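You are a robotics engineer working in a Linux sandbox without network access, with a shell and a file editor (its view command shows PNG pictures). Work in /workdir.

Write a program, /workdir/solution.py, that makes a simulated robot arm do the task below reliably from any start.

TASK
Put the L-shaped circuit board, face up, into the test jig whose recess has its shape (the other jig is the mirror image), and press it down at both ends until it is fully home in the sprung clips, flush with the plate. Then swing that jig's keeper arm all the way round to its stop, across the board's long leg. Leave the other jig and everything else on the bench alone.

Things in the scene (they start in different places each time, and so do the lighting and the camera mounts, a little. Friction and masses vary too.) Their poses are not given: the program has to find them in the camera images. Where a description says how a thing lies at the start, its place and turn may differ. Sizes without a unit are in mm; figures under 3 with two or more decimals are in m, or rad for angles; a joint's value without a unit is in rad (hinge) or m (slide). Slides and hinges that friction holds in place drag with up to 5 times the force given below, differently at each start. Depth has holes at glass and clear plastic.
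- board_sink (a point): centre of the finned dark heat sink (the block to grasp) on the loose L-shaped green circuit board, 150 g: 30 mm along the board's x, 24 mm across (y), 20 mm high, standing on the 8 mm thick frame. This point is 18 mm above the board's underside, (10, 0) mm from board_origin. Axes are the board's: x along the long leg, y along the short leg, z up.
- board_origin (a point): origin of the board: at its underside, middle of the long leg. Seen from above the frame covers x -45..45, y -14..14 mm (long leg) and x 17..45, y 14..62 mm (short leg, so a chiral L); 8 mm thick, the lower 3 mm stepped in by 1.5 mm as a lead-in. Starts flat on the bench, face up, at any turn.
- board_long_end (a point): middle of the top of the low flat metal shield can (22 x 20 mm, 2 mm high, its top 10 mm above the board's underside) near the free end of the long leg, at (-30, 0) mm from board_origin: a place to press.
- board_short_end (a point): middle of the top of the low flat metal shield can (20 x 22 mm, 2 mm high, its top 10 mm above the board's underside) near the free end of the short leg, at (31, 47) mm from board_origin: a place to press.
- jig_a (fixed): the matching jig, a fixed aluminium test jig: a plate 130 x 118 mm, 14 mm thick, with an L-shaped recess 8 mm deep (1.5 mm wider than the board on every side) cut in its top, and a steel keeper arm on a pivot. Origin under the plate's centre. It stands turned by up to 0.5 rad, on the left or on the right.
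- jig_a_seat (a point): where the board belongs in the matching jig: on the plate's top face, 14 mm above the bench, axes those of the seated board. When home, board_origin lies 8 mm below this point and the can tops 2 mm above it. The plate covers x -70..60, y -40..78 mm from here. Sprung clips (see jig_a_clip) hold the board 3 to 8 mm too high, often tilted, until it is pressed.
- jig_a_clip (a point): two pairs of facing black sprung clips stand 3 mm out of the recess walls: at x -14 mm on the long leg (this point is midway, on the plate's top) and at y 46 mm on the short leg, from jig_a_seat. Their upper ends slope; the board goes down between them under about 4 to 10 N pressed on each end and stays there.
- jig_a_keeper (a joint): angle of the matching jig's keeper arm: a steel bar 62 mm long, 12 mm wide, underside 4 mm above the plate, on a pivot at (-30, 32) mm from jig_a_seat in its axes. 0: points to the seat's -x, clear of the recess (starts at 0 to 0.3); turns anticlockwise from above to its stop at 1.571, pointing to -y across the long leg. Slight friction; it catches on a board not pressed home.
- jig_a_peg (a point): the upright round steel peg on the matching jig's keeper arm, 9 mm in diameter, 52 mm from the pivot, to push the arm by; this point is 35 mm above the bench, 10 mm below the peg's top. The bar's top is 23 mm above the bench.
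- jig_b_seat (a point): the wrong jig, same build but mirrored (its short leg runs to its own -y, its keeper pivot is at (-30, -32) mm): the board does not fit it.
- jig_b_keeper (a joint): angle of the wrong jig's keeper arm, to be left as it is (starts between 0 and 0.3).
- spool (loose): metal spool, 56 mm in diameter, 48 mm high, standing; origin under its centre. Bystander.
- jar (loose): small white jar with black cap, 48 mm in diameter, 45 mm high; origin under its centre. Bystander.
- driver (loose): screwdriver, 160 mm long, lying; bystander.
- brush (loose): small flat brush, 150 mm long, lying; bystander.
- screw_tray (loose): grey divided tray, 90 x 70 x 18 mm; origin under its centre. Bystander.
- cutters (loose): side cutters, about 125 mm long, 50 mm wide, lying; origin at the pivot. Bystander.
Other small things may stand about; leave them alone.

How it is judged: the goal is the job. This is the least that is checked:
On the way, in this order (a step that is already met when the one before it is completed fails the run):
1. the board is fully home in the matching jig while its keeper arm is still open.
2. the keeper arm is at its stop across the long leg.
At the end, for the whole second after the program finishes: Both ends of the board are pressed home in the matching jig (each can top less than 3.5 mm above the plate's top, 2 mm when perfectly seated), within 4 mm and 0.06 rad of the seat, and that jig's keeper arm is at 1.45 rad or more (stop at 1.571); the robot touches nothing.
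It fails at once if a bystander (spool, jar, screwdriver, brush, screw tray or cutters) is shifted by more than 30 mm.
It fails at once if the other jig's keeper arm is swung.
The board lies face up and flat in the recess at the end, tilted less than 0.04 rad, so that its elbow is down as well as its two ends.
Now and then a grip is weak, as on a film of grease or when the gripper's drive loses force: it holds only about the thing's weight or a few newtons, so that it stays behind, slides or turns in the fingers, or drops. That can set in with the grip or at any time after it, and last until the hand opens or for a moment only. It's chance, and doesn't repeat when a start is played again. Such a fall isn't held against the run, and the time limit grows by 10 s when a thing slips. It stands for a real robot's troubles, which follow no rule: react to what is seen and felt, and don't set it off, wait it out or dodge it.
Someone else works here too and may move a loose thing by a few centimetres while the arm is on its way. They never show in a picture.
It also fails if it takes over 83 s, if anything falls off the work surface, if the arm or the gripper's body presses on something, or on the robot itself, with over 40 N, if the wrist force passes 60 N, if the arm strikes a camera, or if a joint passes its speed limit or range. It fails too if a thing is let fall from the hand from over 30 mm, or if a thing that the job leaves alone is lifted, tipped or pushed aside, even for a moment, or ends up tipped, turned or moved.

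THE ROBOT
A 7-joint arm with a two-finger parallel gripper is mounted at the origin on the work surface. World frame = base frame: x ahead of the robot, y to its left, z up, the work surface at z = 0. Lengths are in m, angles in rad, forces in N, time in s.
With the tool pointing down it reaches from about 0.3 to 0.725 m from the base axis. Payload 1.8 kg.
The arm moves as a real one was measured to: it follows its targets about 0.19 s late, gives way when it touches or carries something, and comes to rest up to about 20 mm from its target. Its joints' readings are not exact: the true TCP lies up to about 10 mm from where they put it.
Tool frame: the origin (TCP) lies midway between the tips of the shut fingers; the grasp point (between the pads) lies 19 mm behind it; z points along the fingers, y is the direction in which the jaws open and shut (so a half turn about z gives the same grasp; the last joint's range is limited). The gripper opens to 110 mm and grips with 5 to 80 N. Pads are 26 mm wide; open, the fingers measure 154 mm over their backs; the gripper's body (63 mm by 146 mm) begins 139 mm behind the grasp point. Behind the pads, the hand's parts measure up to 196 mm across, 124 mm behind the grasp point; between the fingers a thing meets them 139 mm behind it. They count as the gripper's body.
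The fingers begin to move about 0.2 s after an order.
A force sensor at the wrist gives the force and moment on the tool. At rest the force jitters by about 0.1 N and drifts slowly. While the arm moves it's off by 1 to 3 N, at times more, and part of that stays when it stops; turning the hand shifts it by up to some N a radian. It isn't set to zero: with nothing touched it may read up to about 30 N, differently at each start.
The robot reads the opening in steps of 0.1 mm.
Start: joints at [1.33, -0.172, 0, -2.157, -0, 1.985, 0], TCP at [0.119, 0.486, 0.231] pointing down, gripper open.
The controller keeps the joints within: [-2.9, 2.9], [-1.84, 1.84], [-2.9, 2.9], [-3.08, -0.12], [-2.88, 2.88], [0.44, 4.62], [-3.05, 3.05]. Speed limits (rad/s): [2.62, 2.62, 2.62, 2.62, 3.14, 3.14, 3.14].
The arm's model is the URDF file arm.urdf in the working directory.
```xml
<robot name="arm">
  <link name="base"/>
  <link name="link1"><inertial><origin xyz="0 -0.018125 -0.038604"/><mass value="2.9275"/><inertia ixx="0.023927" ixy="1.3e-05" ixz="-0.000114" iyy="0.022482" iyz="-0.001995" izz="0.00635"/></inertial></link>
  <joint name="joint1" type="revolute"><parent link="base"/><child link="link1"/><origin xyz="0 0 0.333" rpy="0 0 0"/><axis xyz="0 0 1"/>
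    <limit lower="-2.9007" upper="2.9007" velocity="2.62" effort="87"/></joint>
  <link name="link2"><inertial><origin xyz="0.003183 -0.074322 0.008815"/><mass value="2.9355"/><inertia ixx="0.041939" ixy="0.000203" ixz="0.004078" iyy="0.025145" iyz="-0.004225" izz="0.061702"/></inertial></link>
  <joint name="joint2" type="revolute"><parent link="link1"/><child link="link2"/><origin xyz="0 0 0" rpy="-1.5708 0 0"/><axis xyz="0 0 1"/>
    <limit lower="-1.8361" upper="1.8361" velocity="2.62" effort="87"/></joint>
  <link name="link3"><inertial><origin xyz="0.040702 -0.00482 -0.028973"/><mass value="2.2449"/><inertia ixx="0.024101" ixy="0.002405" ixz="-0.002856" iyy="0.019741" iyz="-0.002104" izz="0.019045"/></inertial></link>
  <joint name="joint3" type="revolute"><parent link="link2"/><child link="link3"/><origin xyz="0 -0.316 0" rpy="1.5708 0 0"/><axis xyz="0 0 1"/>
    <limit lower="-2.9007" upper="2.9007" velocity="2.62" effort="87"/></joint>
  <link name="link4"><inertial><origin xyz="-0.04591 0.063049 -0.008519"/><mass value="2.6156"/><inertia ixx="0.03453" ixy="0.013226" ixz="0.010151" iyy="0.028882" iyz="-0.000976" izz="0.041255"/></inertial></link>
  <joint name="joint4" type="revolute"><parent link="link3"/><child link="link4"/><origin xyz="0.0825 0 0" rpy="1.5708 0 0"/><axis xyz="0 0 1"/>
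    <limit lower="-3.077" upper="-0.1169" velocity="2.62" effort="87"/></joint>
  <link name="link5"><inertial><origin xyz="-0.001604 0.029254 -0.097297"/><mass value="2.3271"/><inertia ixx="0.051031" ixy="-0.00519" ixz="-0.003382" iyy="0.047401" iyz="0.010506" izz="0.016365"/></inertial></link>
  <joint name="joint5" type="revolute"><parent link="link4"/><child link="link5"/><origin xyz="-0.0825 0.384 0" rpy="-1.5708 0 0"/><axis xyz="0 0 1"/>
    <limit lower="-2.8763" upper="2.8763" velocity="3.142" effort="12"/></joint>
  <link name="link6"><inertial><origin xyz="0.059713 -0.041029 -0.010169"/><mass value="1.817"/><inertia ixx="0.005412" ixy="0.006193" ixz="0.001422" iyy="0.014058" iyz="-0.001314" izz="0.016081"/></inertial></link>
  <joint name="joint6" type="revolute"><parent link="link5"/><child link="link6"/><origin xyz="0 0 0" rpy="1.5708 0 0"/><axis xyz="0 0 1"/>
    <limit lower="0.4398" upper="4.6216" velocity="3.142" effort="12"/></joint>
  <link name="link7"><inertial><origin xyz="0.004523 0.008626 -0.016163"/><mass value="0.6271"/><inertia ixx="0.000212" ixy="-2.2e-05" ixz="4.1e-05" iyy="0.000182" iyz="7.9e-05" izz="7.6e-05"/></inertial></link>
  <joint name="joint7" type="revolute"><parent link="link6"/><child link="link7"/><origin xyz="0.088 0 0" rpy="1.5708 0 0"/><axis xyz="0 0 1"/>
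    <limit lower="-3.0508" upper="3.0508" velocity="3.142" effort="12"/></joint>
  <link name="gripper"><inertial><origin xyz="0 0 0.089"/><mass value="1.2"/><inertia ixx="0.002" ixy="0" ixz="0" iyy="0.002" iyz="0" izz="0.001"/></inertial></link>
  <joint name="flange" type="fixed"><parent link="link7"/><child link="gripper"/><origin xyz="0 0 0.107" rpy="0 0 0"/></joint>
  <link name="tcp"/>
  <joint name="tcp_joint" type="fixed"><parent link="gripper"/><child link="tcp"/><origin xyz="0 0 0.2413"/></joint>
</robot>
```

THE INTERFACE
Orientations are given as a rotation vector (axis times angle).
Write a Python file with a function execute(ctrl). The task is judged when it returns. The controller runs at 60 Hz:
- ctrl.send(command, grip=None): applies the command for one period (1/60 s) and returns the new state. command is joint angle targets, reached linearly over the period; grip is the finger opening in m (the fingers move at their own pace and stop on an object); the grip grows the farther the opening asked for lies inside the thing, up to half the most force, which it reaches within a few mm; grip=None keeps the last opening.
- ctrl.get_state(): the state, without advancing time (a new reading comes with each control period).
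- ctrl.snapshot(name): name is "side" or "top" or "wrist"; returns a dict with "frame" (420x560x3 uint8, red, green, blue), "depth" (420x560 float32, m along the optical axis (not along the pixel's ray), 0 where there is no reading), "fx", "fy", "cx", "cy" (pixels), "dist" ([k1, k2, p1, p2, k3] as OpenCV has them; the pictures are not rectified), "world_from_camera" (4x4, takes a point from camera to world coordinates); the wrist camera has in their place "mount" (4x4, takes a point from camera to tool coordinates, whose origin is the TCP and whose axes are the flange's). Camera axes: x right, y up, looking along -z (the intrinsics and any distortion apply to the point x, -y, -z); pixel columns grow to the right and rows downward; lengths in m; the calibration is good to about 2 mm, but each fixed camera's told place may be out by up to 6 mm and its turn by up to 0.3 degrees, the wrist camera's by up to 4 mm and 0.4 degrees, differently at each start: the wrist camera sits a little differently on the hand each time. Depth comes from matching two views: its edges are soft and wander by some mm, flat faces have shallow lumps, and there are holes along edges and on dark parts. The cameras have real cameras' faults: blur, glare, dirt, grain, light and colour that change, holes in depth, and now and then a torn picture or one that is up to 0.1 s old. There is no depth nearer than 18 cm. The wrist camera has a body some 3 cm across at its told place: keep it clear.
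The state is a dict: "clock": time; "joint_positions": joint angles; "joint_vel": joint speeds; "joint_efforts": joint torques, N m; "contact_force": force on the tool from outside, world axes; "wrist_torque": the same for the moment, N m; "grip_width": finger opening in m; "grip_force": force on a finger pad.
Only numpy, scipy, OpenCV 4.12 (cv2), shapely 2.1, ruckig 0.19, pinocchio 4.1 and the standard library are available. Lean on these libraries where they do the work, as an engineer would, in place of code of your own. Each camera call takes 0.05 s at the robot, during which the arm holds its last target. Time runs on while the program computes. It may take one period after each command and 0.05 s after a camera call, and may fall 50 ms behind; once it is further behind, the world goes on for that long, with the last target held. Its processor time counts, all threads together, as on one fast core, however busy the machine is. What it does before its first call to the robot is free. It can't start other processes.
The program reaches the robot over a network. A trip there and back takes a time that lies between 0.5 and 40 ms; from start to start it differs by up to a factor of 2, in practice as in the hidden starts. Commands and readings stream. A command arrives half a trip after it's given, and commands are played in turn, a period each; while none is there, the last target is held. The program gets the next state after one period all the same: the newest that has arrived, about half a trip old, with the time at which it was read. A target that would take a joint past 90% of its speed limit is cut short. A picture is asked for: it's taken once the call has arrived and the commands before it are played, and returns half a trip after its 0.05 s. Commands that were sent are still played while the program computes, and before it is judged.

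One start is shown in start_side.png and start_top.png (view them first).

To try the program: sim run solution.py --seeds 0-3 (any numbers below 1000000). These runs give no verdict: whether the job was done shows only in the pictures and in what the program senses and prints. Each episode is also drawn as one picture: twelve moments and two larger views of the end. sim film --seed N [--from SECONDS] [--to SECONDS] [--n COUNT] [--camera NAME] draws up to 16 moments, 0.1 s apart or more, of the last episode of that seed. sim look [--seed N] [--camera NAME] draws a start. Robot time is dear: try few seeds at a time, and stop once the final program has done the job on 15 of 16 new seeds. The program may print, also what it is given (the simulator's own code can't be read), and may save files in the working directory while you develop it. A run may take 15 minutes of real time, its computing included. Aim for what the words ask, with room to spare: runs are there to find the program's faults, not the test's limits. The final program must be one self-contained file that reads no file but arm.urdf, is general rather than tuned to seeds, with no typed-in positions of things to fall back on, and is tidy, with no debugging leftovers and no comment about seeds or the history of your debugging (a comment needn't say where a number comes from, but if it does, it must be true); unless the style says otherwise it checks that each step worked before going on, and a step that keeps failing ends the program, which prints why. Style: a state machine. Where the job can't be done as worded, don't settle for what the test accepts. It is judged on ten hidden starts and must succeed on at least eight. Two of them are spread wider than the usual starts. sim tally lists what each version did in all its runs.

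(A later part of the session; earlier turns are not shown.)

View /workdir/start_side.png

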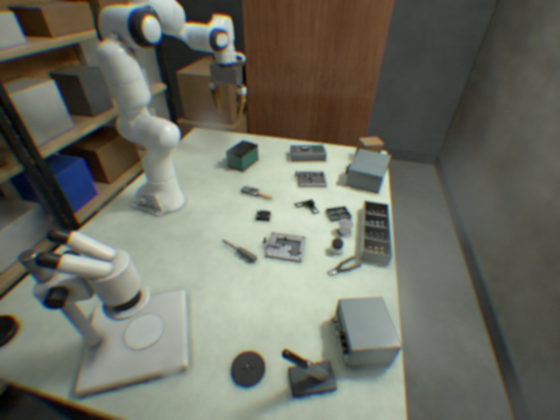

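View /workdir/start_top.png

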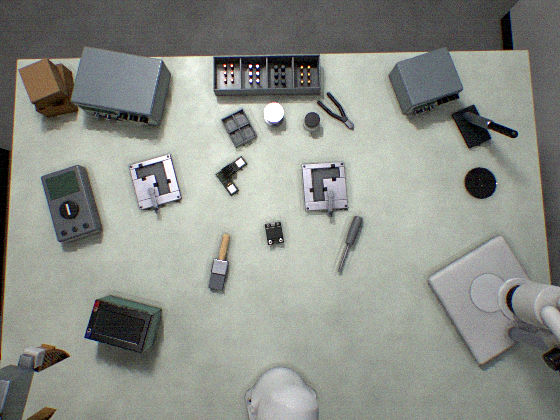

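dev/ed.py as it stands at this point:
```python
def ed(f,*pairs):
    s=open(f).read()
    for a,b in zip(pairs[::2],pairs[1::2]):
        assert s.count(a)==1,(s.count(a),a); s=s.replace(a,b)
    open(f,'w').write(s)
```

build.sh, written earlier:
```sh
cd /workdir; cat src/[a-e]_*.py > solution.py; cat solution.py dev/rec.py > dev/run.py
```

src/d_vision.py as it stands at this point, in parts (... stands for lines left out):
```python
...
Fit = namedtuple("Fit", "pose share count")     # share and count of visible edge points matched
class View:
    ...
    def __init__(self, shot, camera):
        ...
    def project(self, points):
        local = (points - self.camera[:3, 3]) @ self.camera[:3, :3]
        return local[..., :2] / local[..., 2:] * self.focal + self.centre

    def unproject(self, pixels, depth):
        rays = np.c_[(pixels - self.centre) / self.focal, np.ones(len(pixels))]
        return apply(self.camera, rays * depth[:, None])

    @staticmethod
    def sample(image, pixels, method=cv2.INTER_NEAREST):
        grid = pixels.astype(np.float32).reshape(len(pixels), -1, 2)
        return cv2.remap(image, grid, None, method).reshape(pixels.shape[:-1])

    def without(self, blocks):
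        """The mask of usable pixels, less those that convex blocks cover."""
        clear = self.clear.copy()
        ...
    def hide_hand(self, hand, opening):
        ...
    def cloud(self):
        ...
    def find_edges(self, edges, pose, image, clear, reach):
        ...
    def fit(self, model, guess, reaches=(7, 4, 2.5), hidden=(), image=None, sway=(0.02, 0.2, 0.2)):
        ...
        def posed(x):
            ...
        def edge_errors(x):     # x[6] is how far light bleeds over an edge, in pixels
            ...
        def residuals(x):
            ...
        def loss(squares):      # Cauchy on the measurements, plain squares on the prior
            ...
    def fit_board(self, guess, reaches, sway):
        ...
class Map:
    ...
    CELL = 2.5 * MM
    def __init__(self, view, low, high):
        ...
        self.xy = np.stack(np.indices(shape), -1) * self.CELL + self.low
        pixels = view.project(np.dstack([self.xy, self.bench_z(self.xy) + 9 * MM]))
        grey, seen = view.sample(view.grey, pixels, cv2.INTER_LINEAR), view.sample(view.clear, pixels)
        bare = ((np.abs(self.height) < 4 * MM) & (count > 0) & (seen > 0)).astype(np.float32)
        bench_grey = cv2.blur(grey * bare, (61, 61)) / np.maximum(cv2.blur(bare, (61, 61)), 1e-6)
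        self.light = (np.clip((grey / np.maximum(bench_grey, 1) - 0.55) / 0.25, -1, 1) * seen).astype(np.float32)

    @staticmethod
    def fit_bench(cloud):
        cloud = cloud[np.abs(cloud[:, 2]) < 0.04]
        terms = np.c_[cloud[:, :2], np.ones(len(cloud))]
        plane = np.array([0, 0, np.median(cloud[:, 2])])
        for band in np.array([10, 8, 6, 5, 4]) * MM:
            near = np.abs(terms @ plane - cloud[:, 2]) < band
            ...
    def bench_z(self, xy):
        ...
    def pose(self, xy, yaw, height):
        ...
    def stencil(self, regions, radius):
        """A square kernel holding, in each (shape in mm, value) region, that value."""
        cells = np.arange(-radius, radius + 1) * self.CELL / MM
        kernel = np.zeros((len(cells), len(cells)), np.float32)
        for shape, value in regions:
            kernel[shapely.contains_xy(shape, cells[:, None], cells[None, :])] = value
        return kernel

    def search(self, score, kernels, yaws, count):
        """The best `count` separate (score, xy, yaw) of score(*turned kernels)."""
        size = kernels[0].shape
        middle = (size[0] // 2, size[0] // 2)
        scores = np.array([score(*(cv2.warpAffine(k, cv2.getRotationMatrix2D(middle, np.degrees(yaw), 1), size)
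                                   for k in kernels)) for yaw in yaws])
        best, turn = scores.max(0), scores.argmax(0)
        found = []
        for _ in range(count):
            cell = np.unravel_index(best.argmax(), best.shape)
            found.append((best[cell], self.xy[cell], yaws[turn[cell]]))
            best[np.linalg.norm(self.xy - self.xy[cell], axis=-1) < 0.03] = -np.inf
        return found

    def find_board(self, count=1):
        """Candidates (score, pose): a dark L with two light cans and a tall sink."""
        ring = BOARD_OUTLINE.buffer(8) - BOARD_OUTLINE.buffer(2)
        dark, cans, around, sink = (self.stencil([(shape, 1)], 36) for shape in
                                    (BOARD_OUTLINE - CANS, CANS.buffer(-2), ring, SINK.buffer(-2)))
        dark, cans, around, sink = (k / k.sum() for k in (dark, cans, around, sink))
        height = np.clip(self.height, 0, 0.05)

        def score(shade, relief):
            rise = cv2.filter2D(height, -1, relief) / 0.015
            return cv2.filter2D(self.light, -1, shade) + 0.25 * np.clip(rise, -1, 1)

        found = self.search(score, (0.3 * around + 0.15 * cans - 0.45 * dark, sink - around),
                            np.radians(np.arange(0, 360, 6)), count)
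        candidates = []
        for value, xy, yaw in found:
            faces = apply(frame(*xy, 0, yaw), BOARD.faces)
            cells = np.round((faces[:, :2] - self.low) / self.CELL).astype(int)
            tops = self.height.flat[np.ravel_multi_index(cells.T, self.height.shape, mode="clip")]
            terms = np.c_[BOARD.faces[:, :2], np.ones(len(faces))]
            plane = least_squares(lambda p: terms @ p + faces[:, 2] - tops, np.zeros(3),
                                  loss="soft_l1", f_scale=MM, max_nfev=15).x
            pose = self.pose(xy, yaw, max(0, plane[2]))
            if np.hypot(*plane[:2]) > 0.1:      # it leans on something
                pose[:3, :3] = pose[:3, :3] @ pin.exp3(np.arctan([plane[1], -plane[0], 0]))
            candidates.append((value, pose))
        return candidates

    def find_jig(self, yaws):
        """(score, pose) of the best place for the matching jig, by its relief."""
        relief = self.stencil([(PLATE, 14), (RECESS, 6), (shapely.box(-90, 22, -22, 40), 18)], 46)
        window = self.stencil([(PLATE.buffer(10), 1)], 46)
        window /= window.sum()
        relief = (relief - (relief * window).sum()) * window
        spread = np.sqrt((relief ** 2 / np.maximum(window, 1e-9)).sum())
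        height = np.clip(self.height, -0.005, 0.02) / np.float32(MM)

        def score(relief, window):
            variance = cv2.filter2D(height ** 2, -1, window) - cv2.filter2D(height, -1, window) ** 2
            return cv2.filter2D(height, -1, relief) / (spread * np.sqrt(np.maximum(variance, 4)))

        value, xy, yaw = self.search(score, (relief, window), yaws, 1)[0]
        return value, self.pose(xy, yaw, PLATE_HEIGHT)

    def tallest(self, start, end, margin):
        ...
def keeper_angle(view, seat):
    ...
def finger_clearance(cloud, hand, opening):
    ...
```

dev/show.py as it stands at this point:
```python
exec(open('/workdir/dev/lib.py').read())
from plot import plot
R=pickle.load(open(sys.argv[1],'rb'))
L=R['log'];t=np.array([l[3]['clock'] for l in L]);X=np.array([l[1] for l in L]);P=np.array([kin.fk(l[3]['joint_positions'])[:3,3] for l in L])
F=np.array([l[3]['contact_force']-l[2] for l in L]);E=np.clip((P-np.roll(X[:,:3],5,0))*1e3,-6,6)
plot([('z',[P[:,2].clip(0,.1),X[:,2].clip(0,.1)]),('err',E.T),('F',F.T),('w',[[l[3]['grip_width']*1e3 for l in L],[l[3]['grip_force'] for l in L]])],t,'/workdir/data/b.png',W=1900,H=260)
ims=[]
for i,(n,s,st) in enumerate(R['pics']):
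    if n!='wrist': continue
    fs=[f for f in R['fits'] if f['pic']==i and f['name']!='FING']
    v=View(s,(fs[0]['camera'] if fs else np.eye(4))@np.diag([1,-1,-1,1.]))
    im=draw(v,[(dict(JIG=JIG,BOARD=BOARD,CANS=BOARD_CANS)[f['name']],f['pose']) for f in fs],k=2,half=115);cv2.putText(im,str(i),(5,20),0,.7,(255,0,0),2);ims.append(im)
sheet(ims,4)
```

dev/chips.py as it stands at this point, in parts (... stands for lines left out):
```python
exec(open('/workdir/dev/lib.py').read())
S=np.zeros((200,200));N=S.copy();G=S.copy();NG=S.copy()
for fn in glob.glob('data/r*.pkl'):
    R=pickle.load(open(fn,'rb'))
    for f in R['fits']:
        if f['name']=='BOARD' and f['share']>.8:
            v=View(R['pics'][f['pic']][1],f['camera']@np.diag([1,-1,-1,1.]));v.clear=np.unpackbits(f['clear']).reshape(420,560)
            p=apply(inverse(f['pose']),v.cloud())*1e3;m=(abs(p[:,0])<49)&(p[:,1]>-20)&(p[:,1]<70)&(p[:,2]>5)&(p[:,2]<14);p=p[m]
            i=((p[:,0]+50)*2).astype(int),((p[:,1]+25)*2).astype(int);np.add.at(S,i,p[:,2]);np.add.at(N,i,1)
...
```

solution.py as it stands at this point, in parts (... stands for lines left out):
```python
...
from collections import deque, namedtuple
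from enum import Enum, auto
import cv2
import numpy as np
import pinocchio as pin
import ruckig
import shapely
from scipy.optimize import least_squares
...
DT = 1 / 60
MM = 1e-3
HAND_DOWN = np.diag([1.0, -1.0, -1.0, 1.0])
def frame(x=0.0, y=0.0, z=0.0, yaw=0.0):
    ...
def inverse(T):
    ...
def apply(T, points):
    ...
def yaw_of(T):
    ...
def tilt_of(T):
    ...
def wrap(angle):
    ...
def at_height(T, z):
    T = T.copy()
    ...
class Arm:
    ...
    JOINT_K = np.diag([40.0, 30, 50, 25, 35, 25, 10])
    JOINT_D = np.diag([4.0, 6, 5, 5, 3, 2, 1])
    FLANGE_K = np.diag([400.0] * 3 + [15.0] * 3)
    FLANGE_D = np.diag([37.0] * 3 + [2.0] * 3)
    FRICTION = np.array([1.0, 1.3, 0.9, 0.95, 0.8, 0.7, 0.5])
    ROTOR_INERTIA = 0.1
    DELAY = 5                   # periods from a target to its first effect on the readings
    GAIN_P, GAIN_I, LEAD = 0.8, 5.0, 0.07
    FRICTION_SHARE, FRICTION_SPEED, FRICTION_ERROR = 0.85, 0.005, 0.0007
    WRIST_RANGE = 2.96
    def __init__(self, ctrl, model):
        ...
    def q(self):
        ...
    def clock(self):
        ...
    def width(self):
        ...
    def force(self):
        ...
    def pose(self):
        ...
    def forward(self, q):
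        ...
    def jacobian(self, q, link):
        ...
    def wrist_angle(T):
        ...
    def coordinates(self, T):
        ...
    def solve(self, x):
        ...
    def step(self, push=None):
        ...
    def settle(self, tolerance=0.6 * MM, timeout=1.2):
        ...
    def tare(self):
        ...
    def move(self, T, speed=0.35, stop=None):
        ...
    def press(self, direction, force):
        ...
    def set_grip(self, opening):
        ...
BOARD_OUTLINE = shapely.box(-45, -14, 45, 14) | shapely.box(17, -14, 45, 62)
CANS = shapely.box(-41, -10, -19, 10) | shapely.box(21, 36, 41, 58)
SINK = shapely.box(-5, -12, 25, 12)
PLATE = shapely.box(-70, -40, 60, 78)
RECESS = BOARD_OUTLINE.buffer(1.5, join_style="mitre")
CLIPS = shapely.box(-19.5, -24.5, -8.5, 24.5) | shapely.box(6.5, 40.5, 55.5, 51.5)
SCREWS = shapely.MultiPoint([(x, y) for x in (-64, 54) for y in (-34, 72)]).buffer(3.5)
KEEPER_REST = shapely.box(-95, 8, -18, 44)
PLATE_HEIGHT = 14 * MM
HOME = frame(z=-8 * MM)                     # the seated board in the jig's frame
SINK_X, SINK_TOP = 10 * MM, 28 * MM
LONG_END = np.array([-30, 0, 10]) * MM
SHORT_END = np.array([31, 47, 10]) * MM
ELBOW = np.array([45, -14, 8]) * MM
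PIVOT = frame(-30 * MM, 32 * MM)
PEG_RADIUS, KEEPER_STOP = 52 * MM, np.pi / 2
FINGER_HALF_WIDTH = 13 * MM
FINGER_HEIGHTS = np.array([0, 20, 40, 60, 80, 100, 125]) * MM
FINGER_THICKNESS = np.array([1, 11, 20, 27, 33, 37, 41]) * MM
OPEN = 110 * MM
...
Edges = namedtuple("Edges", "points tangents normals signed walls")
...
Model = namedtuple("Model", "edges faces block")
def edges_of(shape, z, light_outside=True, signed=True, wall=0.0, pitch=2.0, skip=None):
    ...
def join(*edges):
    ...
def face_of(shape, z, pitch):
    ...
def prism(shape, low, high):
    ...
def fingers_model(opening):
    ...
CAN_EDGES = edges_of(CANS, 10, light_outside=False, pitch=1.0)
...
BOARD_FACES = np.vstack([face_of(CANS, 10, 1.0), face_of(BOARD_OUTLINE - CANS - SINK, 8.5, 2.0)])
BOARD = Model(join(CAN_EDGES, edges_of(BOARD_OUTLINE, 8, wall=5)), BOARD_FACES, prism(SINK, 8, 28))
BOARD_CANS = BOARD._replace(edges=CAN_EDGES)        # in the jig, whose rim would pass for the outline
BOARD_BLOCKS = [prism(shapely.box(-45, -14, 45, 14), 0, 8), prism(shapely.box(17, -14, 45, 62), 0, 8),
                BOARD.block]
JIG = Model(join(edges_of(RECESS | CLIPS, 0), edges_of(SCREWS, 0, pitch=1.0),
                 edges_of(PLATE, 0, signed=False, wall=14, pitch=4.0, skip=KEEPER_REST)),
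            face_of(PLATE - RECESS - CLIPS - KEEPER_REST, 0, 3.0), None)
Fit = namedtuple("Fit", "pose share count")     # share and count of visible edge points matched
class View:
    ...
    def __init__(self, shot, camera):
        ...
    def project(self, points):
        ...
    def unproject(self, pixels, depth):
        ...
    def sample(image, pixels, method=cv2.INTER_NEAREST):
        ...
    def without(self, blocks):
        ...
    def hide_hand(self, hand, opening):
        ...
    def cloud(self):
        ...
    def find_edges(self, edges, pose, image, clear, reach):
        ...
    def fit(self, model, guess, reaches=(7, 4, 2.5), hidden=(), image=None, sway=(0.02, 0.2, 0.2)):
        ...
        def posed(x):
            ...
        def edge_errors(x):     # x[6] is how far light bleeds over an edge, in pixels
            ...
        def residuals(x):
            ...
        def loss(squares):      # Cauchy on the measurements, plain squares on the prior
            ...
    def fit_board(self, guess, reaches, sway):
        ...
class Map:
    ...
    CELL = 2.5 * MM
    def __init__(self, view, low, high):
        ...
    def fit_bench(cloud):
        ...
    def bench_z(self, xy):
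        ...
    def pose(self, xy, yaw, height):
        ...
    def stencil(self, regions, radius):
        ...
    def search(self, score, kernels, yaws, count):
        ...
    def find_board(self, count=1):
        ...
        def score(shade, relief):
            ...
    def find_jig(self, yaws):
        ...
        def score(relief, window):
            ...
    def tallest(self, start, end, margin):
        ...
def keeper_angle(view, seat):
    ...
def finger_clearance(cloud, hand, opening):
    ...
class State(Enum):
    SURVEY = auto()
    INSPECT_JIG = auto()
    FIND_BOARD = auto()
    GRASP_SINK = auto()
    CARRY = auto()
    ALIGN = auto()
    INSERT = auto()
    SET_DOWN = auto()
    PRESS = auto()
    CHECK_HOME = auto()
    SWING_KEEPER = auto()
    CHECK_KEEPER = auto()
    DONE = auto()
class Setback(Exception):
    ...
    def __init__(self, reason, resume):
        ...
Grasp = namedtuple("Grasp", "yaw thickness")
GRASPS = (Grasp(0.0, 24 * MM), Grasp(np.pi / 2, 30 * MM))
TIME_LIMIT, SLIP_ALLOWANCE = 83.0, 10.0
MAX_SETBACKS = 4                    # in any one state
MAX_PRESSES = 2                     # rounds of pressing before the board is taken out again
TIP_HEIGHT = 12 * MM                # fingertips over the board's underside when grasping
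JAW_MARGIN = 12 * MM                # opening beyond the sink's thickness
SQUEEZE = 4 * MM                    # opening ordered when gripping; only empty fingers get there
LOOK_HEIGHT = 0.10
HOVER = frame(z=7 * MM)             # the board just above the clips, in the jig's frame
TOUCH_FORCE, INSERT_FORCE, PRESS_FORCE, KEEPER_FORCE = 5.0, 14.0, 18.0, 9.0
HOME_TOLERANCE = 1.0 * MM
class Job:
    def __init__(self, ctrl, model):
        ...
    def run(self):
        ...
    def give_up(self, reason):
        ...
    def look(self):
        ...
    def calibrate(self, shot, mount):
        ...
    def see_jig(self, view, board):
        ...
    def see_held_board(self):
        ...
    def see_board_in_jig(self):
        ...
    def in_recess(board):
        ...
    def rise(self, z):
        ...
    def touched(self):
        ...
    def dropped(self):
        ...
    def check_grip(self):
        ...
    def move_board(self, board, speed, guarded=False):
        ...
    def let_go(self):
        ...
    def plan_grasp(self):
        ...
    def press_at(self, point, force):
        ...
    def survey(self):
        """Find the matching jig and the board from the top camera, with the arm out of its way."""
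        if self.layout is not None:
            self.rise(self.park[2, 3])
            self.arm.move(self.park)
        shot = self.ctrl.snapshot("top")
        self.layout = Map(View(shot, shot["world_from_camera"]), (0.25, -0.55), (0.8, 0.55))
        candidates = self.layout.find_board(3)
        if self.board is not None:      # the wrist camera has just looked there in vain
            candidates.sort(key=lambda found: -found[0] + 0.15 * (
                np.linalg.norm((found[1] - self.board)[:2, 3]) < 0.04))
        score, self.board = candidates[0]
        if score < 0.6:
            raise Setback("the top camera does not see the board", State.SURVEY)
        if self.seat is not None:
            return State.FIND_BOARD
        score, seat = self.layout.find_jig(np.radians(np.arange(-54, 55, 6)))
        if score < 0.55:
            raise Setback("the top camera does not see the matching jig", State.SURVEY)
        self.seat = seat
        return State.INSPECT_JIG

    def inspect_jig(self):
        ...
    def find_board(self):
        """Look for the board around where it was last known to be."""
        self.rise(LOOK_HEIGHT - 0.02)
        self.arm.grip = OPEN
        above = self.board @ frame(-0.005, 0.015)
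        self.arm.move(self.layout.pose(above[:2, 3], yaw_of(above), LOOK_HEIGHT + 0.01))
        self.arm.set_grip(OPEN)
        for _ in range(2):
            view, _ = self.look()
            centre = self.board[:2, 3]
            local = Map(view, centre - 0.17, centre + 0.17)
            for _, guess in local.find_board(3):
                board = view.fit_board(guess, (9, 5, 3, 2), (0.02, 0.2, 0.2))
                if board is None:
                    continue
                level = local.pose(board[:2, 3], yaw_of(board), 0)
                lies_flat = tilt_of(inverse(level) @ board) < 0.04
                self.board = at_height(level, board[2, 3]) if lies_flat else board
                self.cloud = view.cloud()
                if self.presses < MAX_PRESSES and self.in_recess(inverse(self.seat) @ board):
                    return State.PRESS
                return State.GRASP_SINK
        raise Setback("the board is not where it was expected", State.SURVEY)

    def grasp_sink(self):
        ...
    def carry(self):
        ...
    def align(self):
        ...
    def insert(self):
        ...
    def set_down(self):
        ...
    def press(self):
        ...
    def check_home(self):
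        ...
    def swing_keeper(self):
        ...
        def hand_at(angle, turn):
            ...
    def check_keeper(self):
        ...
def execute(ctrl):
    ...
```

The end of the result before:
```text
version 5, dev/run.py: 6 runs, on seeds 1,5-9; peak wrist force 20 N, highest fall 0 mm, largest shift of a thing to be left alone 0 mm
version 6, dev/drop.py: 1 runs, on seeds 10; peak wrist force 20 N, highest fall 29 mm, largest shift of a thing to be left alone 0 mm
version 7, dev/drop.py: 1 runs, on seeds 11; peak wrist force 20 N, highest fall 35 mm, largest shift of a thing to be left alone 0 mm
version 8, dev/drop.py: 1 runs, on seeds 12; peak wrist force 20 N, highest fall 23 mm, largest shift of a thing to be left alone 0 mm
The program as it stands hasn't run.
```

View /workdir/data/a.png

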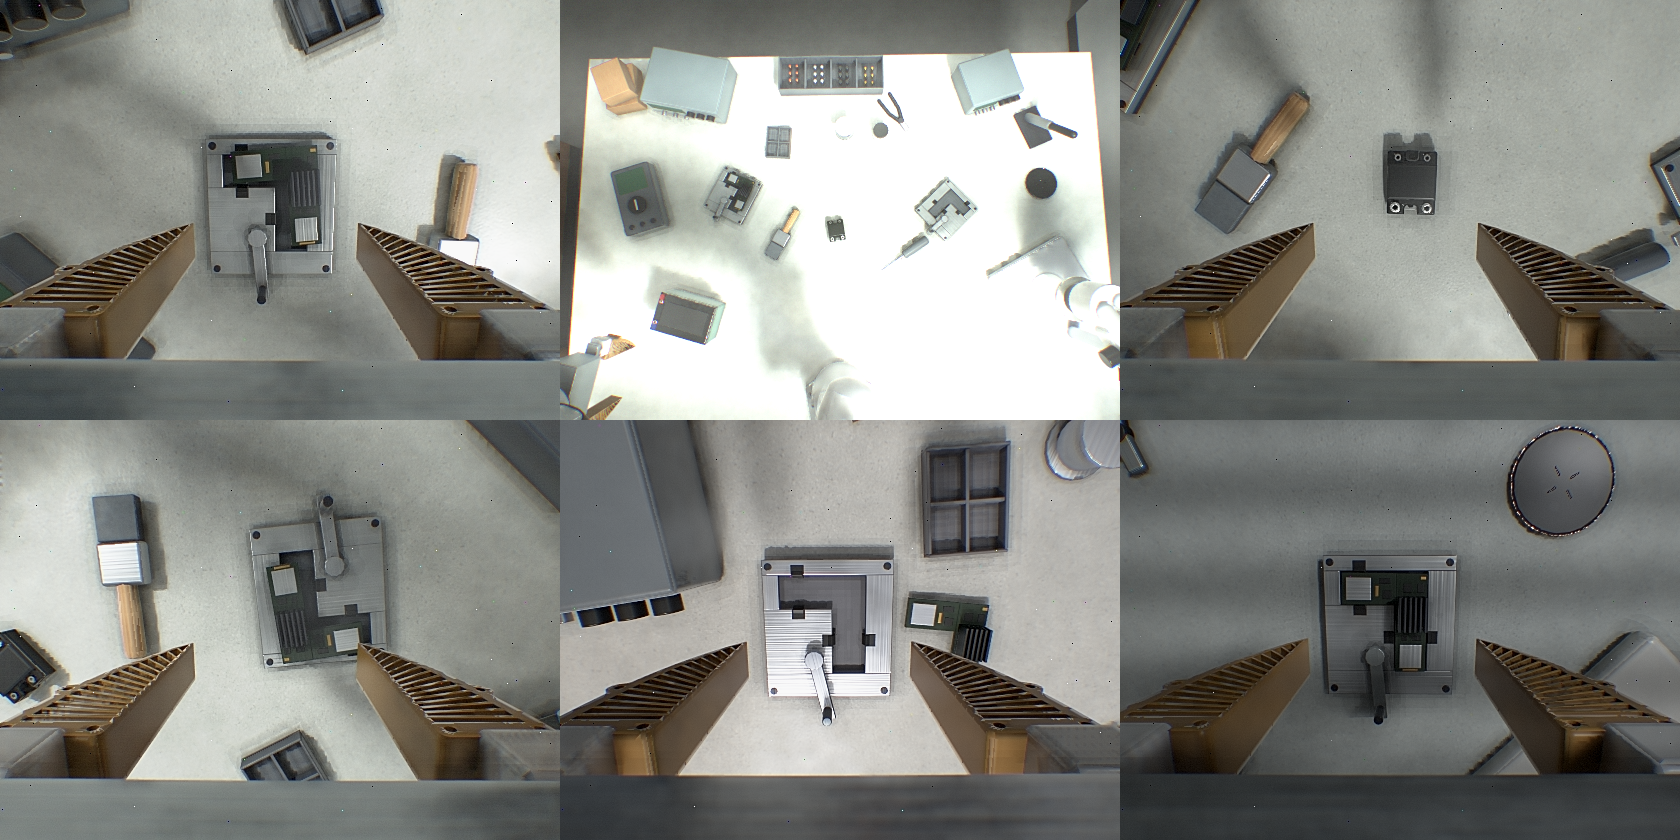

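```bash
cd /workdir; python - <<'E'
import sys;sys.path.insert(0,'dev');from ed import ed
s=open('src/d_vision.py').read()
a=s.index("        bare = ((");b=s.index("    @staticmethod\n    def fit_bench")
s=s[:a]+'''        self.light = np.log(np.where(seen > 0, grey, 0.6 * np.median(grey[seen > 0])) + 5).astype(np.float32)

'''+s[b:]
a=s.index("        ring = BOARD_OUTLINE.buffer(8)");b=s.index("        candidates = []")
s=s[:a]+'''        ring = BOARD_OUTLINE.buffer(7) - BOARD_OUTLINE.buffer(2)
        shapes = (BOARD_OUTLINE.buffer(-1) - CANS.buffer(1), ring, SINK.buffer(-2),
                  *shapely.get_parts(CANS.buffer(-3)))
        dark, around, sink, *cans = (k / k.sum() for k in (self.stencil([(s, 1)], 34) for s in shapes))
        height = np.clip(self.height, 0, 0.05)

        def score(relief, *contrasts):
            cues = [cv2.filter2D(height, -1, relief) / 0.015]
            cues += [cv2.filter2D(self.light, -1, kernel) for kernel in contrasts]
            return np.prod(np.clip(cues, 0.05, 1), axis=0) ** 0.25 + 0.02 * sum(cues[1:])

        found = self.search(score, (sink - around, around - dark, cans[0] - dark, cans[1] - dark),
                            np.radians(np.arange(0, 360, 8)), count)
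'''+s[b:]
open('src/d_vision.py','w').write(s)
E
cat > dev/bench.py <<'E'
exec(open('/workdir/dev/lib.py').read())
for fn in sorted(glob.glob('data/r*.pkl')):
    R=pickle.load(open(fn,'rb'));out=[]
    for i,(n,s,st) in enumerate(R['pics']):
        fs=[f for f in R['fits'] if f['pic']==i and f['name'] in('BOARD','CANS')]
        t0=time.time()
        if n=='top':
            m=Map(View(s,s['world_from_camera']),(.25,-.55),(.8,.55));B=m.find_board(2);out.append('top%d %.2f/%.2f %s %.1fs'%(i,B[0][0],B[1][0],p6(B[0][1])[[0,1,5]].round(),time.time()-t0))
        elif fs and st['grip_width']>.1:
            f=fs[0];v=View(s,f['camera']@np.diag([1,-1,-1,1.]));v.clear=np.unpackbits(f['clear']).reshape(420,560);c=f['guess'][:2,3]
            B=Map(v,c-.17,c+.17).find_board(3);ok=[v.fit_board(g,(9,5,3,2),(.02,.2,.2)) is not None for _,g in B]
            out.append('w%d %.2f/%.2f %s'%(i,B[0][0],B[1][0],''.join('YN'[not k] for k in ok)))
    print(fn[5:],' | '.join(out))
E
python dev/bench.py
```

```text
r31447.pkl top0 1.10/1.09 [  728.  -543. -1233.] 1.1s | w2 1.07/0.97 YNN | w8 1.04/0.98 YNN
r31551.pkl top0 1.08/1.06 [ 555.   50. -419.] 1.0s | w2 1.07/0.98 YNN | w5 1.01/0.92 NYN | w11 1.04/0.95 YNN
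r33100.pkl top0 0.75/0.74 [412.   0. 138.] 1.0s | w2 0.95/0.81 YNN | w5 0.84/0.73 NNN | w6 0.85/0.74 NNN | top7 0.78/0.71 [ 555.  265. 2773.] 1.0s | w8 0.81/0.80 NNN | w9 0.81/0.81 NNN | top10 0.81/0.71 [ 558.  265. 2587.] 1.1s | w11 0.84/0.73 NYN | w17 0.81/0.69 NYN
r34683.pkl top0 1.10/1.09 [ 592. -155. 2374.] 1.0s | w2 0.88/0.78 YNN | w8 0.91/0.67 YNN
r38544.pkl top0 1.08/0.99 [ 675.  -25. 2234.] 1.1s | w2 1.05/0.83 YNN | w8 0.90/0.78 YNN
r59363.pkl top0 1.08/1.04 [ 615. -125. 1955.] 1.0s | w2 1.08/1.04 YNN | w6 1.04/0.89 NNN | w7 1.06/0.92 NNN
r63017.pkl top0 1.08/1.07 [  742.  -535. -2724.] 1.1s | w2 1.09/1.07 YNN | w8 1.08/1.06 YNN
r63484.pkl top0 1.06/1.01 [  500.   105. -2932.] 1.1s | w2 1.04/0.99 YNN | w8 1.04/0.96 YNN
r67143.pkl top0 1.06/0.99 [ 568.  -75. 1955.] 1.0s | w2 1.01/0.83 YNN | w8 0.90/0.78 YNN
r74044.pkl top0 1.10/1.09 [ 638.  132. -977.] 1.1s | w2 1.07/1.00 YNN | w8 1.07/1.01 YNN
r77778.pkl top0 1.09/1.08 [  568.   -33. -2932.] 1.0s | w2 0.94/0.90 YNN | w8 0.96/0.82 YNN
r8075.pkl top0 1.08/1.07 [492. -98. 698.] 1.1s | w2 1.07/0.98 YNN | w8 1.01/0.97 NYN
r83012.pkl top0 1.11/1.11 [  730.  -538. -1536.] 1.1s | w2 1.08/1.03 YNN | w8 1.08/1.03 YNN
```

```bash
cd /workdir; python - <<'E'
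s=open('src/d_vision.py').read()
a=s.index("    def search(");b=s.index("        candidates = []")
s=s[:a]+'''    def search(self, layers, window, yaws, count):
        """The best `count` separate (score, xy, yaw) by normalised correlation within a window.

        Each layer is (image, template, least spread that counts as a signal).
        """
        size = window.shape
        middle = (size[0] // 2, size[0] // 2)
        scores = np.zeros((len(yaws), *self.height.shape), np.float32)
        for score, yaw in zip(scores, yaws):
            turn = cv2.getRotationMatrix2D(middle, np.degrees(yaw), 1)
            weights = cv2.warpAffine(window, turn, size)
            weights /= weights.sum()
            for image, template, floor in layers:
                pattern = cv2.warpAffine(template, turn, size)
                pattern -= (pattern * weights).sum()
                pattern /= np.sqrt((pattern ** 2 * weights).sum())
                variance = cv2.filter2D(image ** 2, -1, weights) - cv2.filter2D(image, -1, weights) ** 2
                spread = np.sqrt(np.maximum(variance, floor ** 2))
                score += cv2.filter2D(image, -1, pattern * weights) / (spread * len(layers))
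        best, turn = scores.max(0), scores.argmax(0)
        found = []
        for _ in range(count):
            cell = np.unravel_index(best.argmax(), best.shape)
            found.append((best[cell], self.xy[cell], yaws[turn[cell]]))
            best[np.linalg.norm(self.xy - self.xy[cell], axis=-1) < 0.02] = -np.inf
        return found

    def find_board(self, count):
        """Candidates (score, pose): a dark L with two light cans and a tall sink."""
        around = BOARD_OUTLINE.buffer(6)
        window = self.stencil([(around, 0.35), (BOARD_OUTLINE, 1)], 34)
        shade = self.stencil([(around.buffer(4), 0.8), (BOARD_OUTLINE, 0), (CANS, 1)], 34)
        relief = self.stencil([(BOARD_OUTLINE, 8), (CANS, 10), (SINK, 24)], 34)
        found = self.search([(self.light, shade, 0.2), (np.clip(self.height, 0, 0.06), relief, 3 * MM)],
                            window, np.radians(np.arange(0, 360, 8)), count)
'''+s[b:]
a=s.index("        window = self.stencil([(PLATE.buffer(10)");b=s.index("        return value, self.pose(xy, yaw, PLATE_HEIGHT)")
s=s[:a]+'''        window = self.stencil([(PLATE.buffer(10), 1)], 46)
        layer = (np.clip(self.height, -0.005, 0.02), relief, 2 * MM)
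        value, xy, yaw = self.search([layer], window, yaws, 1)[0]
'''+s[b:]
open('src/d_vision.py','w').write(s)
E
python dev/bench.py
```

```text
r31447.pkl top0 0.83/0.68 [ 582. -118. -977.] 1.5s | w2 0.87/0.65 YNN | w8 0.79/0.65 YNN
r31551.pkl top0 0.84/0.63 [ 555.   50. -419.] 1.5s | w2 0.83/0.62 YNN | w5 0.66/0.56 YNN | w11 0.78/0.65 YNN
r33100.pkl top0 0.81/0.63 [ 620.   42. -279.] 1.4s | w2 0.85/0.61 YNN | w5 0.67/0.55 YNN | w6 0.67/0.55 YNN | top7 0.79/0.64 [ 522.  267. -419.] 1.5s | w8 0.60/0.59 NNN | w9 0.60/0.59 NNN | top10 0.79/0.63 [ 522.  270. -419.] 1.5s | w11 0.77/0.58 YNN | w17 0.71/0.66 YNN
r34683.pkl top0 0.79/0.64 [ 595. -160. 2234.] 1.5s | w2 0.81/0.68 YNN | w8 0.79/0.62 YNN
r38544.pkl top0 0.83/0.61 [ 675.  -25. 2234.] 1.4s | w2 0.90/0.62 YNN | w8 0.77/0.65 YNN
r59363.pkl top0 0.84/0.62 [ 615. -125. 1955.] 1.4s | w2 0.85/0.61 YNN | w6 0.75/0.64 YNN | w7 0.74/0.65 YNN
r63017.pkl top0 0.84/0.65 [  582.    37. -1955.] 1.4s | w2 0.86/0.63 YNN | w8 0.79/0.65 YNN
r63484.pkl top0 0.79/0.61 [  498.   105. -2932.] 1.4s | w2 0.83/0.65 YNN | w8 0.79/0.64 YNN
r67143.pkl top0 0.83/0.64 [ 568.  -73. 1955.] 1.4s | w2 0.86/0.64 YNN | w8 0.79/0.67 YNN
r74044.pkl top0 0.82/0.63 [ 635.  132. -977.] 1.5s | w2 0.84/0.63 YNN | w8 0.80/0.65 YNN
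r77778.pkl top0 0.78/0.64 [  568.   -33. -2932.] 1.4s | w2 0.83/0.61 YNN | w8 0.79/0.68 YNN
r8075.pkl top0 0.81/0.64 [492. -98. 698.] 1.5s | w2 0.85/0.65 YNN | w8 0.74/0.66 YNN
r83012.pkl top0 0.84/0.65 [  518.   -68. -1815.] 1.5s | w2 0.87/0.64 YNN | w8 0.81/0.65 YNN
```

```bash
cd /workdir; python - <<'E'
import sys;sys.path.insert(0,'dev');from ed import ed
ed('src/e_job.py',"-found[0] + 0.15 * (","-found[0] + 0.12 * (","if score < 0.6:","if score < 0.55:",
'''                self.cloud = view.cloud()
''','''                self.cloud = view.cloud()
                if np.linalg.norm(board[:2, 3] - centre) > 0.045:
                    return State.FIND_BOARD     # the fingers may hide what stands next to it
''')
E
sh dev/build.sh; python - <<'E'
exec(open('solution.py').read())
M=pin.buildModelFromUrdf('arm.urdf')
class C:
    q=np.array([1.33,-.172,0,-2.157,0,1.985,0]);t=0
    def get_state(s): return dict(clock=s.t,joint_positions=s.q,joint_vel=np.zeros(7),contact_force=np.zeros(3),grip_width=.1)
    def send(s,u,g): s.q=arm.past[0];s.t+=DT;V.append(np.abs(arm.v_ref)/M.velocityLimit);Q.append(arm.q_ref);return s.get_state()
V=[];Q=[];arm=Arm(C(),M);r=np.random.default_rng(0);worst=0
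for i in range(500):
    if i%3==0:
        R,a=r.uniform(.42,.76),r.uniform(-.75,.75);T=frame(R*np.cos(a),R*np.sin(a),r.uniform(.01,.12),r.uniform(-4,4));T[:3,:3]=pin.exp3(r.normal(0,.03,3))@T[:3,:3]
    else: T=T@frame(*(r.normal(0,1,4)*r.choice([0,1e-9,1e-5,1e-3],4)))
    n=[r.integers(0,200)]
    def stop(): n[0]-=1;return n[0]<0
    if arm.move(T,r.choice([.1,.35,.45]),stop): worst=max(worst,np.linalg.norm(arm.forward(arm.q_ref)[:3,3]-T[:3,3]))
print(worst,np.max(V,0).round(2),np.min(Q,0).round(2),np.max(Q,0).round(2))
E
sed -n '/^class State/,$p' solution.py; awk 'length>115' solution.py; wc -l solution.py
```

```text
4.494775313252277e-16 [0.55 0.44 0.   0.54 0.07 0.17 0.7 ] [-0.75 -0.49  0.   -2.82 -0.14  1.81 -3.03] [ 1.33  0.9   0.   -0.96  0.12  2.65  3.  ]
class State(Enum):
    SURVEY = auto()
    INSPECT_JIG = auto()
    FIND_BOARD = auto()
    GRASP_SINK = auto()
    CARRY = auto()
    ALIGN = auto()
    INSERT = auto()
    SET_DOWN = auto()
    PRESS = auto()
    CHECK_HOME = auto()
    SWING_KEEPER = auto()
    CHECK_KEEPER = auto()
    DONE = auto()


class Setback(Exception):
    """A step's check failed; the job goes on in state `resume`."""

    def __init__(self, reason, resume):
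        super().__init__(reason)
        self.resume = resume


# The hand's turn on the board and the sink's thickness between the pads, best first.
Grasp = namedtuple("Grasp", "yaw thickness")
GRASPS = (Grasp(0.0, 24 * MM), Grasp(np.pi / 2, 30 * MM))

TIME_LIMIT, SLIP_ALLOWANCE = 83.0, 10.0
MAX_SETBACKS = 4                    # in any one state
MAX_PRESSES = 2                     # rounds of pressing before the board is taken out again
TIP_HEIGHT = 12 * MM                # fingertips over the board's underside when grasping
JAW_MARGIN = 12 * MM                # opening beyond the sink's thickness
SQUEEZE = 4 * MM                    # opening ordered when gripping; only empty fingers get there
LOOK_HEIGHT = 0.10
HOVER = frame(z=7 * MM)             # the board just above the clips, in the jig's frame
TOUCH_FORCE, INSERT_FORCE, PRESS_FORCE, KEEPER_FORCE = 5.0, 14.0, 18.0, 9.0
HOME_TOLERANCE = 1.0 * MM


class Job:
    def __init__(self, ctrl, model):
        self.ctrl = ctrl
        self.arm = Arm(ctrl, model)
        self.park = self.arm.pose
        self.deadline = TIME_LIMIT
        self.setbacks = dict.fromkeys(State, 0)
        self.mount = None           # wrist camera in the hand's frame, once checked on the fingers
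        self.layout = None          # the top camera's Map
        self.seat = None            # the matching jig
        self.board = None           # the board where it last lay
        self.cloud = None           # depth points around it
        self.grasp = None
        self.in_hand = None         # the board in the hand's frame
        self.carry_z = None
        self.presses = 0
        self.keeper = 0.0

    def run(self):
        state = State.SURVEY
        while state is not State.DONE:
            print(f"{self.arm.clock:5.1f} s  {state.name}")
            try:
                state = getattr(self, state.name.lower())()
            except Setback as setback:
                print(f"         setback: {setback}")
                self.setbacks[state] += 1
                if self.setbacks[state] >= MAX_SETBACKS:
                    return self.give_up(f"{state.name} keeps failing: {setback}")
                state = setback.resume
            if self.arm.clock > self.deadline and state is not State.DONE:
                return self.give_up(f"out of time before {state.name}")
        print(f"{self.arm.clock:5.1f} s  done: the board is home and the keeper is at its stop")

    def give_up(self, reason):
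        print(f"gave up: {reason}")
        self.rise(LOOK_HEIGHT)

    # ---- looking

    def look(self):
        """Settle and take a wrist picture. Returns it with the hand's pose."""
        self.arm.settle()
        shot = self.ctrl.snapshot("wrist")
        hand = self.arm.forward(self.ctrl.get_state()["joint_positions"])
        mount = HAND_DOWN @ shot["mount"]
        if self.mount is None and self.arm.width > OPEN - 5 * MM:
            self.mount = self.calibrate(shot, mount)
        view = View(shot, hand @ (mount if self.mount is None else self.mount))
        view.hide_hand(hand, self.arm.width)
        return view, hand

    def calibrate(self, shot, mount):
        """The camera's mount corrected by where it sees the open fingers, or None."""
        view = View(shot, mount)
        fit = view.fit(fingers_model(self.arm.width), np.eye(4), (9, 4, 2.5), image=view.blue,
                       sway=(4 * MM, 0.002, 0.005))
        plausible = np.linalg.norm(fit.pose[:3, 3]) < 8 * MM and abs(yaw_of(fit.pose)) < 0.02
        return inverse(fit.pose) @ mount if plausible and fit.share > 0.9 else None

    def see_jig(self, view, board):
        """Refresh the jig's pose from the parts of it that the board leaves in sight."""
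        fit = view.fit(JIG, self.seat, (5, 3, 2), [apply(board, block) for block in BOARD_BLOCKS],
                       sway=(3 * MM, 0.01, 0.01))
        if fit.share > 0.55 and fit.count > 30:
            self.seat = fit.pose
            return True
        return False

    def see_held_board(self):
        """Refresh the board's pose in the hand. Returns the view and the board's pose."""
        for reaches, tilt in (((5, 3, 2), 0.02), ((9, 5, 3, 2), 0.1), ((20, 12, 6, 3, 2), 0.5)):
            self.check_grip()
            view, hand = self.look()
            board = view.fit_board(hand @ self.in_hand, reaches, (10 * MM, tilt, 0.03))
            if board is not None:
                self.in_hand = inverse(hand) @ board
                if tilt_of(self.in_hand) > 0.35:
                    break
                return view, board
        self.check_grip()
        raise Setback("the board has shifted too far in the fingers", State.SET_DOWN)

    def see_board_in_jig(self):
        """Look into the jig. Returns the view and the board's pose in the jig's frame."""
        self.arm.grip = OPEN
        self.arm.move(self.seat @ frame(-0.025, 0.015, 0.07))
        self.arm.set_grip(OPEN)
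        for _ in range(3):
            view, _ = self.look()
            if self.see_jig(view, self.seat @ HOME):
                fit = view.fit(BOARD_CANS, self.seat @ HOME, sway=(5 * MM, 0.05, 0.03))
                if fit.share > 0.6 and fit.count > 40:
                    return view, inverse(self.seat) @ fit.pose
        self.board = self.seat @ HOME
        raise Setback("the board is not seen in the recess", State.FIND_BOARD)

    @staticmethod
    def in_recess(board):
        """Whether a board pose in the jig's frame is lined up with the recess."""
        slack = 3.5 * MM if board[2, 3] < HOME[2, 3] + 2.5 * MM else 2.2 * MM   # that low, the walls hold it
        return np.hypot(*board[:2, 3]) < slack and abs(yaw_of(board)) < 0.045 and tilt_of(board) < 0.15

    # ---- moving

    def rise(self, z):
        hand = self.arm.pose
        if hand[2, 3] < z:
            self.arm.move(at_height(hand, z), 0.2)

    def touched(self):
        return self.arm.force[2] > TOUCH_FORCE

    def dropped(self):
        return self.arm.width < SQUEEZE + 4 * MM

    def check_grip(self):
        if self.dropped():
            hand = self.arm.pose
            self.board = self.layout.pose((hand @ self.in_hand)[:2, 3], yaw_of(hand @ self.in_hand), 0)
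            self.deadline = TIME_LIMIT + SLIP_ALLOWANCE
            raise Setback("the board slipped out of the fingers", State.FIND_BOARD)

    def move_board(self, board, speed, guarded=False):
        """Move the held board to a pose. Returns False if it met something on the way."""
        arrived = self.arm.move(board @ inverse(self.in_hand), speed,
                                lambda: self.dropped() or (guarded and self.touched()))
        self.check_grip()
        return arrived

    def let_go(self):
        self.arm.set_grip(self.grasp.thickness + JAW_MARGIN)
        self.rise(self.arm.pose[2, 3] + 0.035)

    def plan_grasp(self):
        """Choose the grasp and the hand's pose on the board that leave the fingers room."""
        x, y, _ = apply(inverse(self.board), self.cloud).T / MM
        others = self.cloud[~shapely.contains_xy(BOARD_OUTLINE.buffer(4), x, y)]
        options = []
        for grasp in GRASPS:
            for shift in (0, 3 * MM, -3 * MM):
                hold = frame(SINK_X, 0, TIP_HEIGHT, grasp.yaw) @ frame(y=shift)
                room = finger_clearance(others, self.board @ hold, grasp.thickness + JAW_MARGIN)
                reachable = abs(Arm.wrist_angle(self.board @ hold)) < Arm.WRIST_RANGE + 0.06
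                options.append((min(room, 5 * MM) - (0 if reachable else 2 * MM), grasp, hold))
        return max(options, key=lambda option: option[0])[1:]

    def press_at(self, point, force):
        """Press on a point of the seated board with the shut fingertips."""
        target = self.seat @ HOME @ frame(*point)
        self.arm.move(target @ frame(z=max(0.04 - point[2], 0.02)), 0.25)
        self.arm.set_grip(0.0)
        self.arm.move(target @ frame(z=12 * MM), 0.15)
        self.arm.settle(1.5 * MM, 0.5)
        self.arm.tare()
        touched = not self.arm.move(target @ frame(z=-20 * MM), 0.025, self.touched)
        pressed = touched and self.arm.press(-self.seat[:3, 2], force)
        self.arm.move(target @ frame(z=max(0.04 - point[2], 0.02)), 0.2)
        if not pressed:
            raise Setback("the fingers met no firm stop on the board", State.CHECK_HOME)

    # ---- states

    def survey(self):
        """Find the matching jig and the board from the top camera, with the arm out of its way."""
        if self.layout is not None:
            self.rise(self.park[2, 3])
            self.arm.move(self.park)
        shot = self.ctrl.snapshot("top")
        self.layout = Map(View(shot, shot["world_from_camera"]), (0.25, -0.55), (0.8, 0.55))
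        candidates = self.layout.find_board(3)
        if self.board is not None:      # the wrist camera has just looked there in vain
            candidates.sort(key=lambda found: -found[0] + 0.12 * (
                np.linalg.norm((found[1] - self.board)[:2, 3]) < 0.04))
        score, self.board = candidates[0]
        if score < 0.55:
            raise Setback("the top camera does not see the board", State.SURVEY)
        if self.seat is not None:
            return State.FIND_BOARD
        score, seat = self.layout.find_jig(np.radians(np.arange(-54, 55, 6)))
        if score < 0.55:
            raise Setback("the top camera does not see the matching jig", State.SURVEY)
        self.seat = seat
        return State.INSPECT_JIG

    def inspect_jig(self):
        """Confirm from close by that the recess has the board's shape, and measure it."""
        self.arm.grip = OPEN
        self.arm.move(self.seat @ frame(-0.02, 0.019, LOOK_HEIGHT), 0.45)
        for _ in range(3):
            view, _ = self.look()
            centre = self.seat[:2, 3]
            _, guess = Map(view, centre - 0.14, centre + 0.14).find_jig(
                yaw_of(self.seat) + np.radians(np.arange(-12, 13, 3)))
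            fit = view.fit(JIG, guess)
            if fit.share > 0.65:
                self.seat = fit.pose
                self.keeper = keeper_angle(view, self.seat) or 0.0
                return State.FIND_BOARD
        self.seat = self.board = None
        raise Setback("the jig does not have the board's shape", State.SURVEY)

    def find_board(self):
        """Look for the board around where it was last known to be."""
        self.rise(LOOK_HEIGHT - 0.02)
        self.arm.grip = OPEN
        above = self.board @ frame(-0.005, 0.015)
        self.arm.move(self.layout.pose(above[:2, 3], yaw_of(above), LOOK_HEIGHT + 0.01))
        self.arm.set_grip(OPEN)
        for _ in range(2):
            view, _ = self.look()
            centre = self.board[:2, 3]
            local = Map(view, centre - 0.17, centre + 0.17)
            for _, guess in local.find_board(3):
                board = view.fit_board(guess, (9, 5, 3, 2), (0.02, 0.2, 0.2))
                if board is None:
                    continue
                level = local.pose(board[:2, 3], yaw_of(board), 0)
                lies_flat = tilt_of(inverse(level) @ board) < 0.04
                self.board = at_height(level, board[2, 3]) if lies_flat else board
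                self.cloud = view.cloud()
                if np.linalg.norm(board[:2, 3] - centre) > 0.045:
                    return State.FIND_BOARD     # the fingers may hide what stands next to it
                if self.presses < MAX_PRESSES and self.in_recess(inverse(self.seat) @ board):
                    return State.PRESS
                return State.GRASP_SINK
        raise Setback("the board is not where it was expected", State.SURVEY)

    def grasp_sink(self):
        """Take the board by its heat sink, after a last look from just above it."""
        self.grasp, hold = self.plan_grasp()
        self.arm.grip = self.grasp.thickness + JAW_MARGIN
        self.arm.move(self.board @ hold @ frame(z=0.045), 0.25)
        self.arm.set_grip(self.arm.grip)
        view, _ = self.look()
        board = view.fit_board(self.board, (8, 4, 2.5), (5 * MM, 0.002, 0.03))
        if board is None or np.linalg.norm(board[:3, 3] - self.board[:3, 3]) > 6 * MM:
            raise Setback("the board has been moved", State.FIND_BOARD)
        self.board = board
        self.arm.move(self.board @ hold @ frame(z=0.022), 0.15)
        self.arm.settle(1.0 * MM, 0.5)
        self.arm.tare()
        if not self.arm.move(self.board @ hold, 0.04, self.touched):
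            raise Setback("the fingers landed on something", State.FIND_BOARD)
        self.arm.settle(1.0 * MM, 0.5)
        self.arm.set_grip(SQUEEZE)
        if abs(self.arm.width - self.grasp.thickness) > 3.5 * MM:
            self.let_go()
            raise Setback("the fingers did not close on the heat sink", State.FIND_BOARD)
        self.in_hand = inverse(frame(SINK_X, 0, TIP_HEIGHT, self.grasp.yaw))
        return State.CARRY

    def carry(self):
        """Lift the board just clear of what lies on the way and bring it over the recess."""
        clear = max(self.layout.tallest(self.board, self.seat, 0.09), 45 * MM) + 12 * MM
        self.carry_z = self.seat[2, 3] - PLATE_HEIGHT + min(clear, LOOK_HEIGHT)
        self.move_board(at_height(self.arm.pose @ self.in_hand, self.carry_z), 0.15)
        self.see_held_board()
        if tilt_of(self.in_hand) > 0.12 or self.in_hand[2, 3] < -TIP_HEIGHT - 6 * MM:
            raise Setback("the board has slid in the fingers", State.SET_DOWN)
        self.move_board(at_height(self.seat, self.carry_z), 0.25)
        return State.ALIGN

    def align(self):
        """Bring the board just over the recess, seeing both in the same picture."""
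        for _ in range(6):
            view, board = self.see_held_board()
            seen = self.see_jig(view, board)
            error = inverse(self.seat @ HOVER) @ board
            if seen and np.linalg.norm(error[:3, 3]) < 2.5 * MM and abs(yaw_of(error)) < 0.02:
                self.move_board(self.seat @ HOVER, 0.05)
                self.arm.settle(0.4 * MM)
                return State.INSERT
            self.arm.tare()
            if not self.move_board(self.seat @ HOVER, 0.08, guarded=True):
                self.rise(self.arm.pose[2, 3] + 0.015)
        raise Setback("the board cannot be lined up with the recess", State.ALIGN)

    def insert(self):
        """Push the board into the clips and let go only when it is seen in the recess."""
        self.arm.tare()
        if not self.move_board(self.seat @ HOME @ frame(z=-15 * MM), 0.02, guarded=True):
            self.arm.press(-self.seat[:3, 2], INSERT_FORCE)
        for _ in range(2):
            self.check_grip()
            view, hand = self.look()
            fit = view.fit(BOARD_CANS, hand @ self.in_hand, sway=(3 * MM, 0.03, 0.02))
            self.see_jig(view, fit.pose)
            board = inverse(self.seat) @ fit.pose
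            if fit.share > 0.5 and self.in_recess(board) and board[2, 3] < 1.0 * MM:
                self.let_go()
                self.presses = 0
                return State.PRESS
        self.rise(self.arm.pose[2, 3] + 0.02)
        raise Setback("the board did not enter the recess", State.ALIGN)

    def set_down(self):
        """Put a badly held board back where it was picked up, to take it afresh."""
        self.rise(self.carry_z + TIP_HEIGHT + 0.01)
        self.move_board(at_height(self.board, self.carry_z + 0.01), 0.25)
        self.arm.settle(1.5 * MM, 0.5)
        self.arm.tare()
        self.move_board(self.board @ frame(z=-4 * MM), 0.05, guarded=True)
        self.let_go()
        return State.FIND_BOARD

    def press(self):
        """Press both ends home; when that has not been enough, the middle too, and harder."""
        force = PRESS_FORCE + 8.0 * self.presses
        self.presses += 1
        self.arm.grip = 0.0
        if self.presses > 1:
            self.press_at(np.array([SINK_X + 8 * MM, 0, SINK_TOP]), force)
        self.press_at(SHORT_END, force)
        self.press_at(LONG_END, force)
        return State.CHECK_HOME

    def check_home(self):
        """Measure how high both ends and the elbow stand."""
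        view, board = self.see_board_in_jig()
        self.board = self.seat @ board
        if not self.in_recess(board):
            raise Setback("the board lies beside the recess", State.FIND_BOARD)
        points = np.array([LONG_END, SHORT_END, ELBOW])
        proud = apply(board, points)[:, 2] - apply(HOME, points)[:, 2]
        print("         long end, short end and elbow above home (mm):", np.round(proud / MM, 1))
        if proud[:2].max() > HOME_TOLERANCE or tilt_of(board) > 0.03:
            raise Setback("the board is not fully home",
                          State.PRESS if self.presses < MAX_PRESSES else State.FIND_BOARD)
        angle = keeper_angle(view, self.seat)
        self.keeper = self.keeper if angle is None else angle
        return State.SWING_KEEPER

    def swing_keeper(self):
        """Push the peg round with the back of the shut fingers until the stop is felt."""
        def hand_at(angle, turn):
            return self.seat @ PIVOT @ frame(yaw=angle) @ frame(-PEG_RADIUS, 12 * MM, 18 * MM, turn)

        angle, end = self.keeper - 0.4, KEEPER_STOP + 0.35
        wrist = max(abs(Arm.wrist_angle(hand_at(a, 0.0))) for a in np.linspace(angle, end, 20))
        turn = 0.0 if wrist < Arm.WRIST_RANGE else np.pi
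        self.arm.grip = 0.0
        self.arm.move(hand_at(angle, turn) @ frame(z=0.03))
        self.arm.set_grip(0.0)
        self.arm.settle(1.5 * MM, 0.5)
        self.arm.tare()
        if not self.arm.move(hand_at(angle, turn), 0.06, self.touched):
            self.rise(self.seat[2, 3] + 0.05)
            raise Setback("the fingers landed on something behind the peg", State.CHECK_KEEPER)
        rate, blocked = 0.0, False
        limit = KEEPER_FORCE + 4.0 * self.setbacks[State.CHECK_KEEPER]
        while angle < end and not blocked:
            rate += np.clip((0.9 if angle < KEEPER_STOP - 0.35 else 0.3) - rate, -2 * DT, 2 * DT)
            angle += rate * DT
            self.arm.x_ref = self.arm.coordinates(hand_at(angle, turn))
            self.arm.step()
            blocked = self.arm.force @ hand_at(angle, 0.0)[:3, 1] > limit
        self.arm.move(hand_at(angle - 0.3, turn), 0.1)
        self.rise(self.seat[2, 3] + 0.05)
        return State.CHECK_KEEPER

    def check_keeper(self):
        """See that the keeper lies across the long leg."""
        self.arm.grip = OPEN
        self.arm.move(self.seat @ frame(-0.045, 0.0, 0.07, 0.6))
        self.arm.set_grip(OPEN)
        for _ in range(3):
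            view, _ = self.look()
            angle = keeper_angle(view, self.seat)
            if angle is not None:
                print(f"         keeper at {angle:.2f} rad")
                if angle > KEEPER_STOP - 0.08:
                    return State.DONE
                self.keeper = angle
        raise Setback("the keeper is not seen at its stop", State.SWING_KEEPER)


def execute(ctrl):
    Job(ctrl, pin.buildModelFromUrdf("arm.urdf")).run()
1017 solution.py
```

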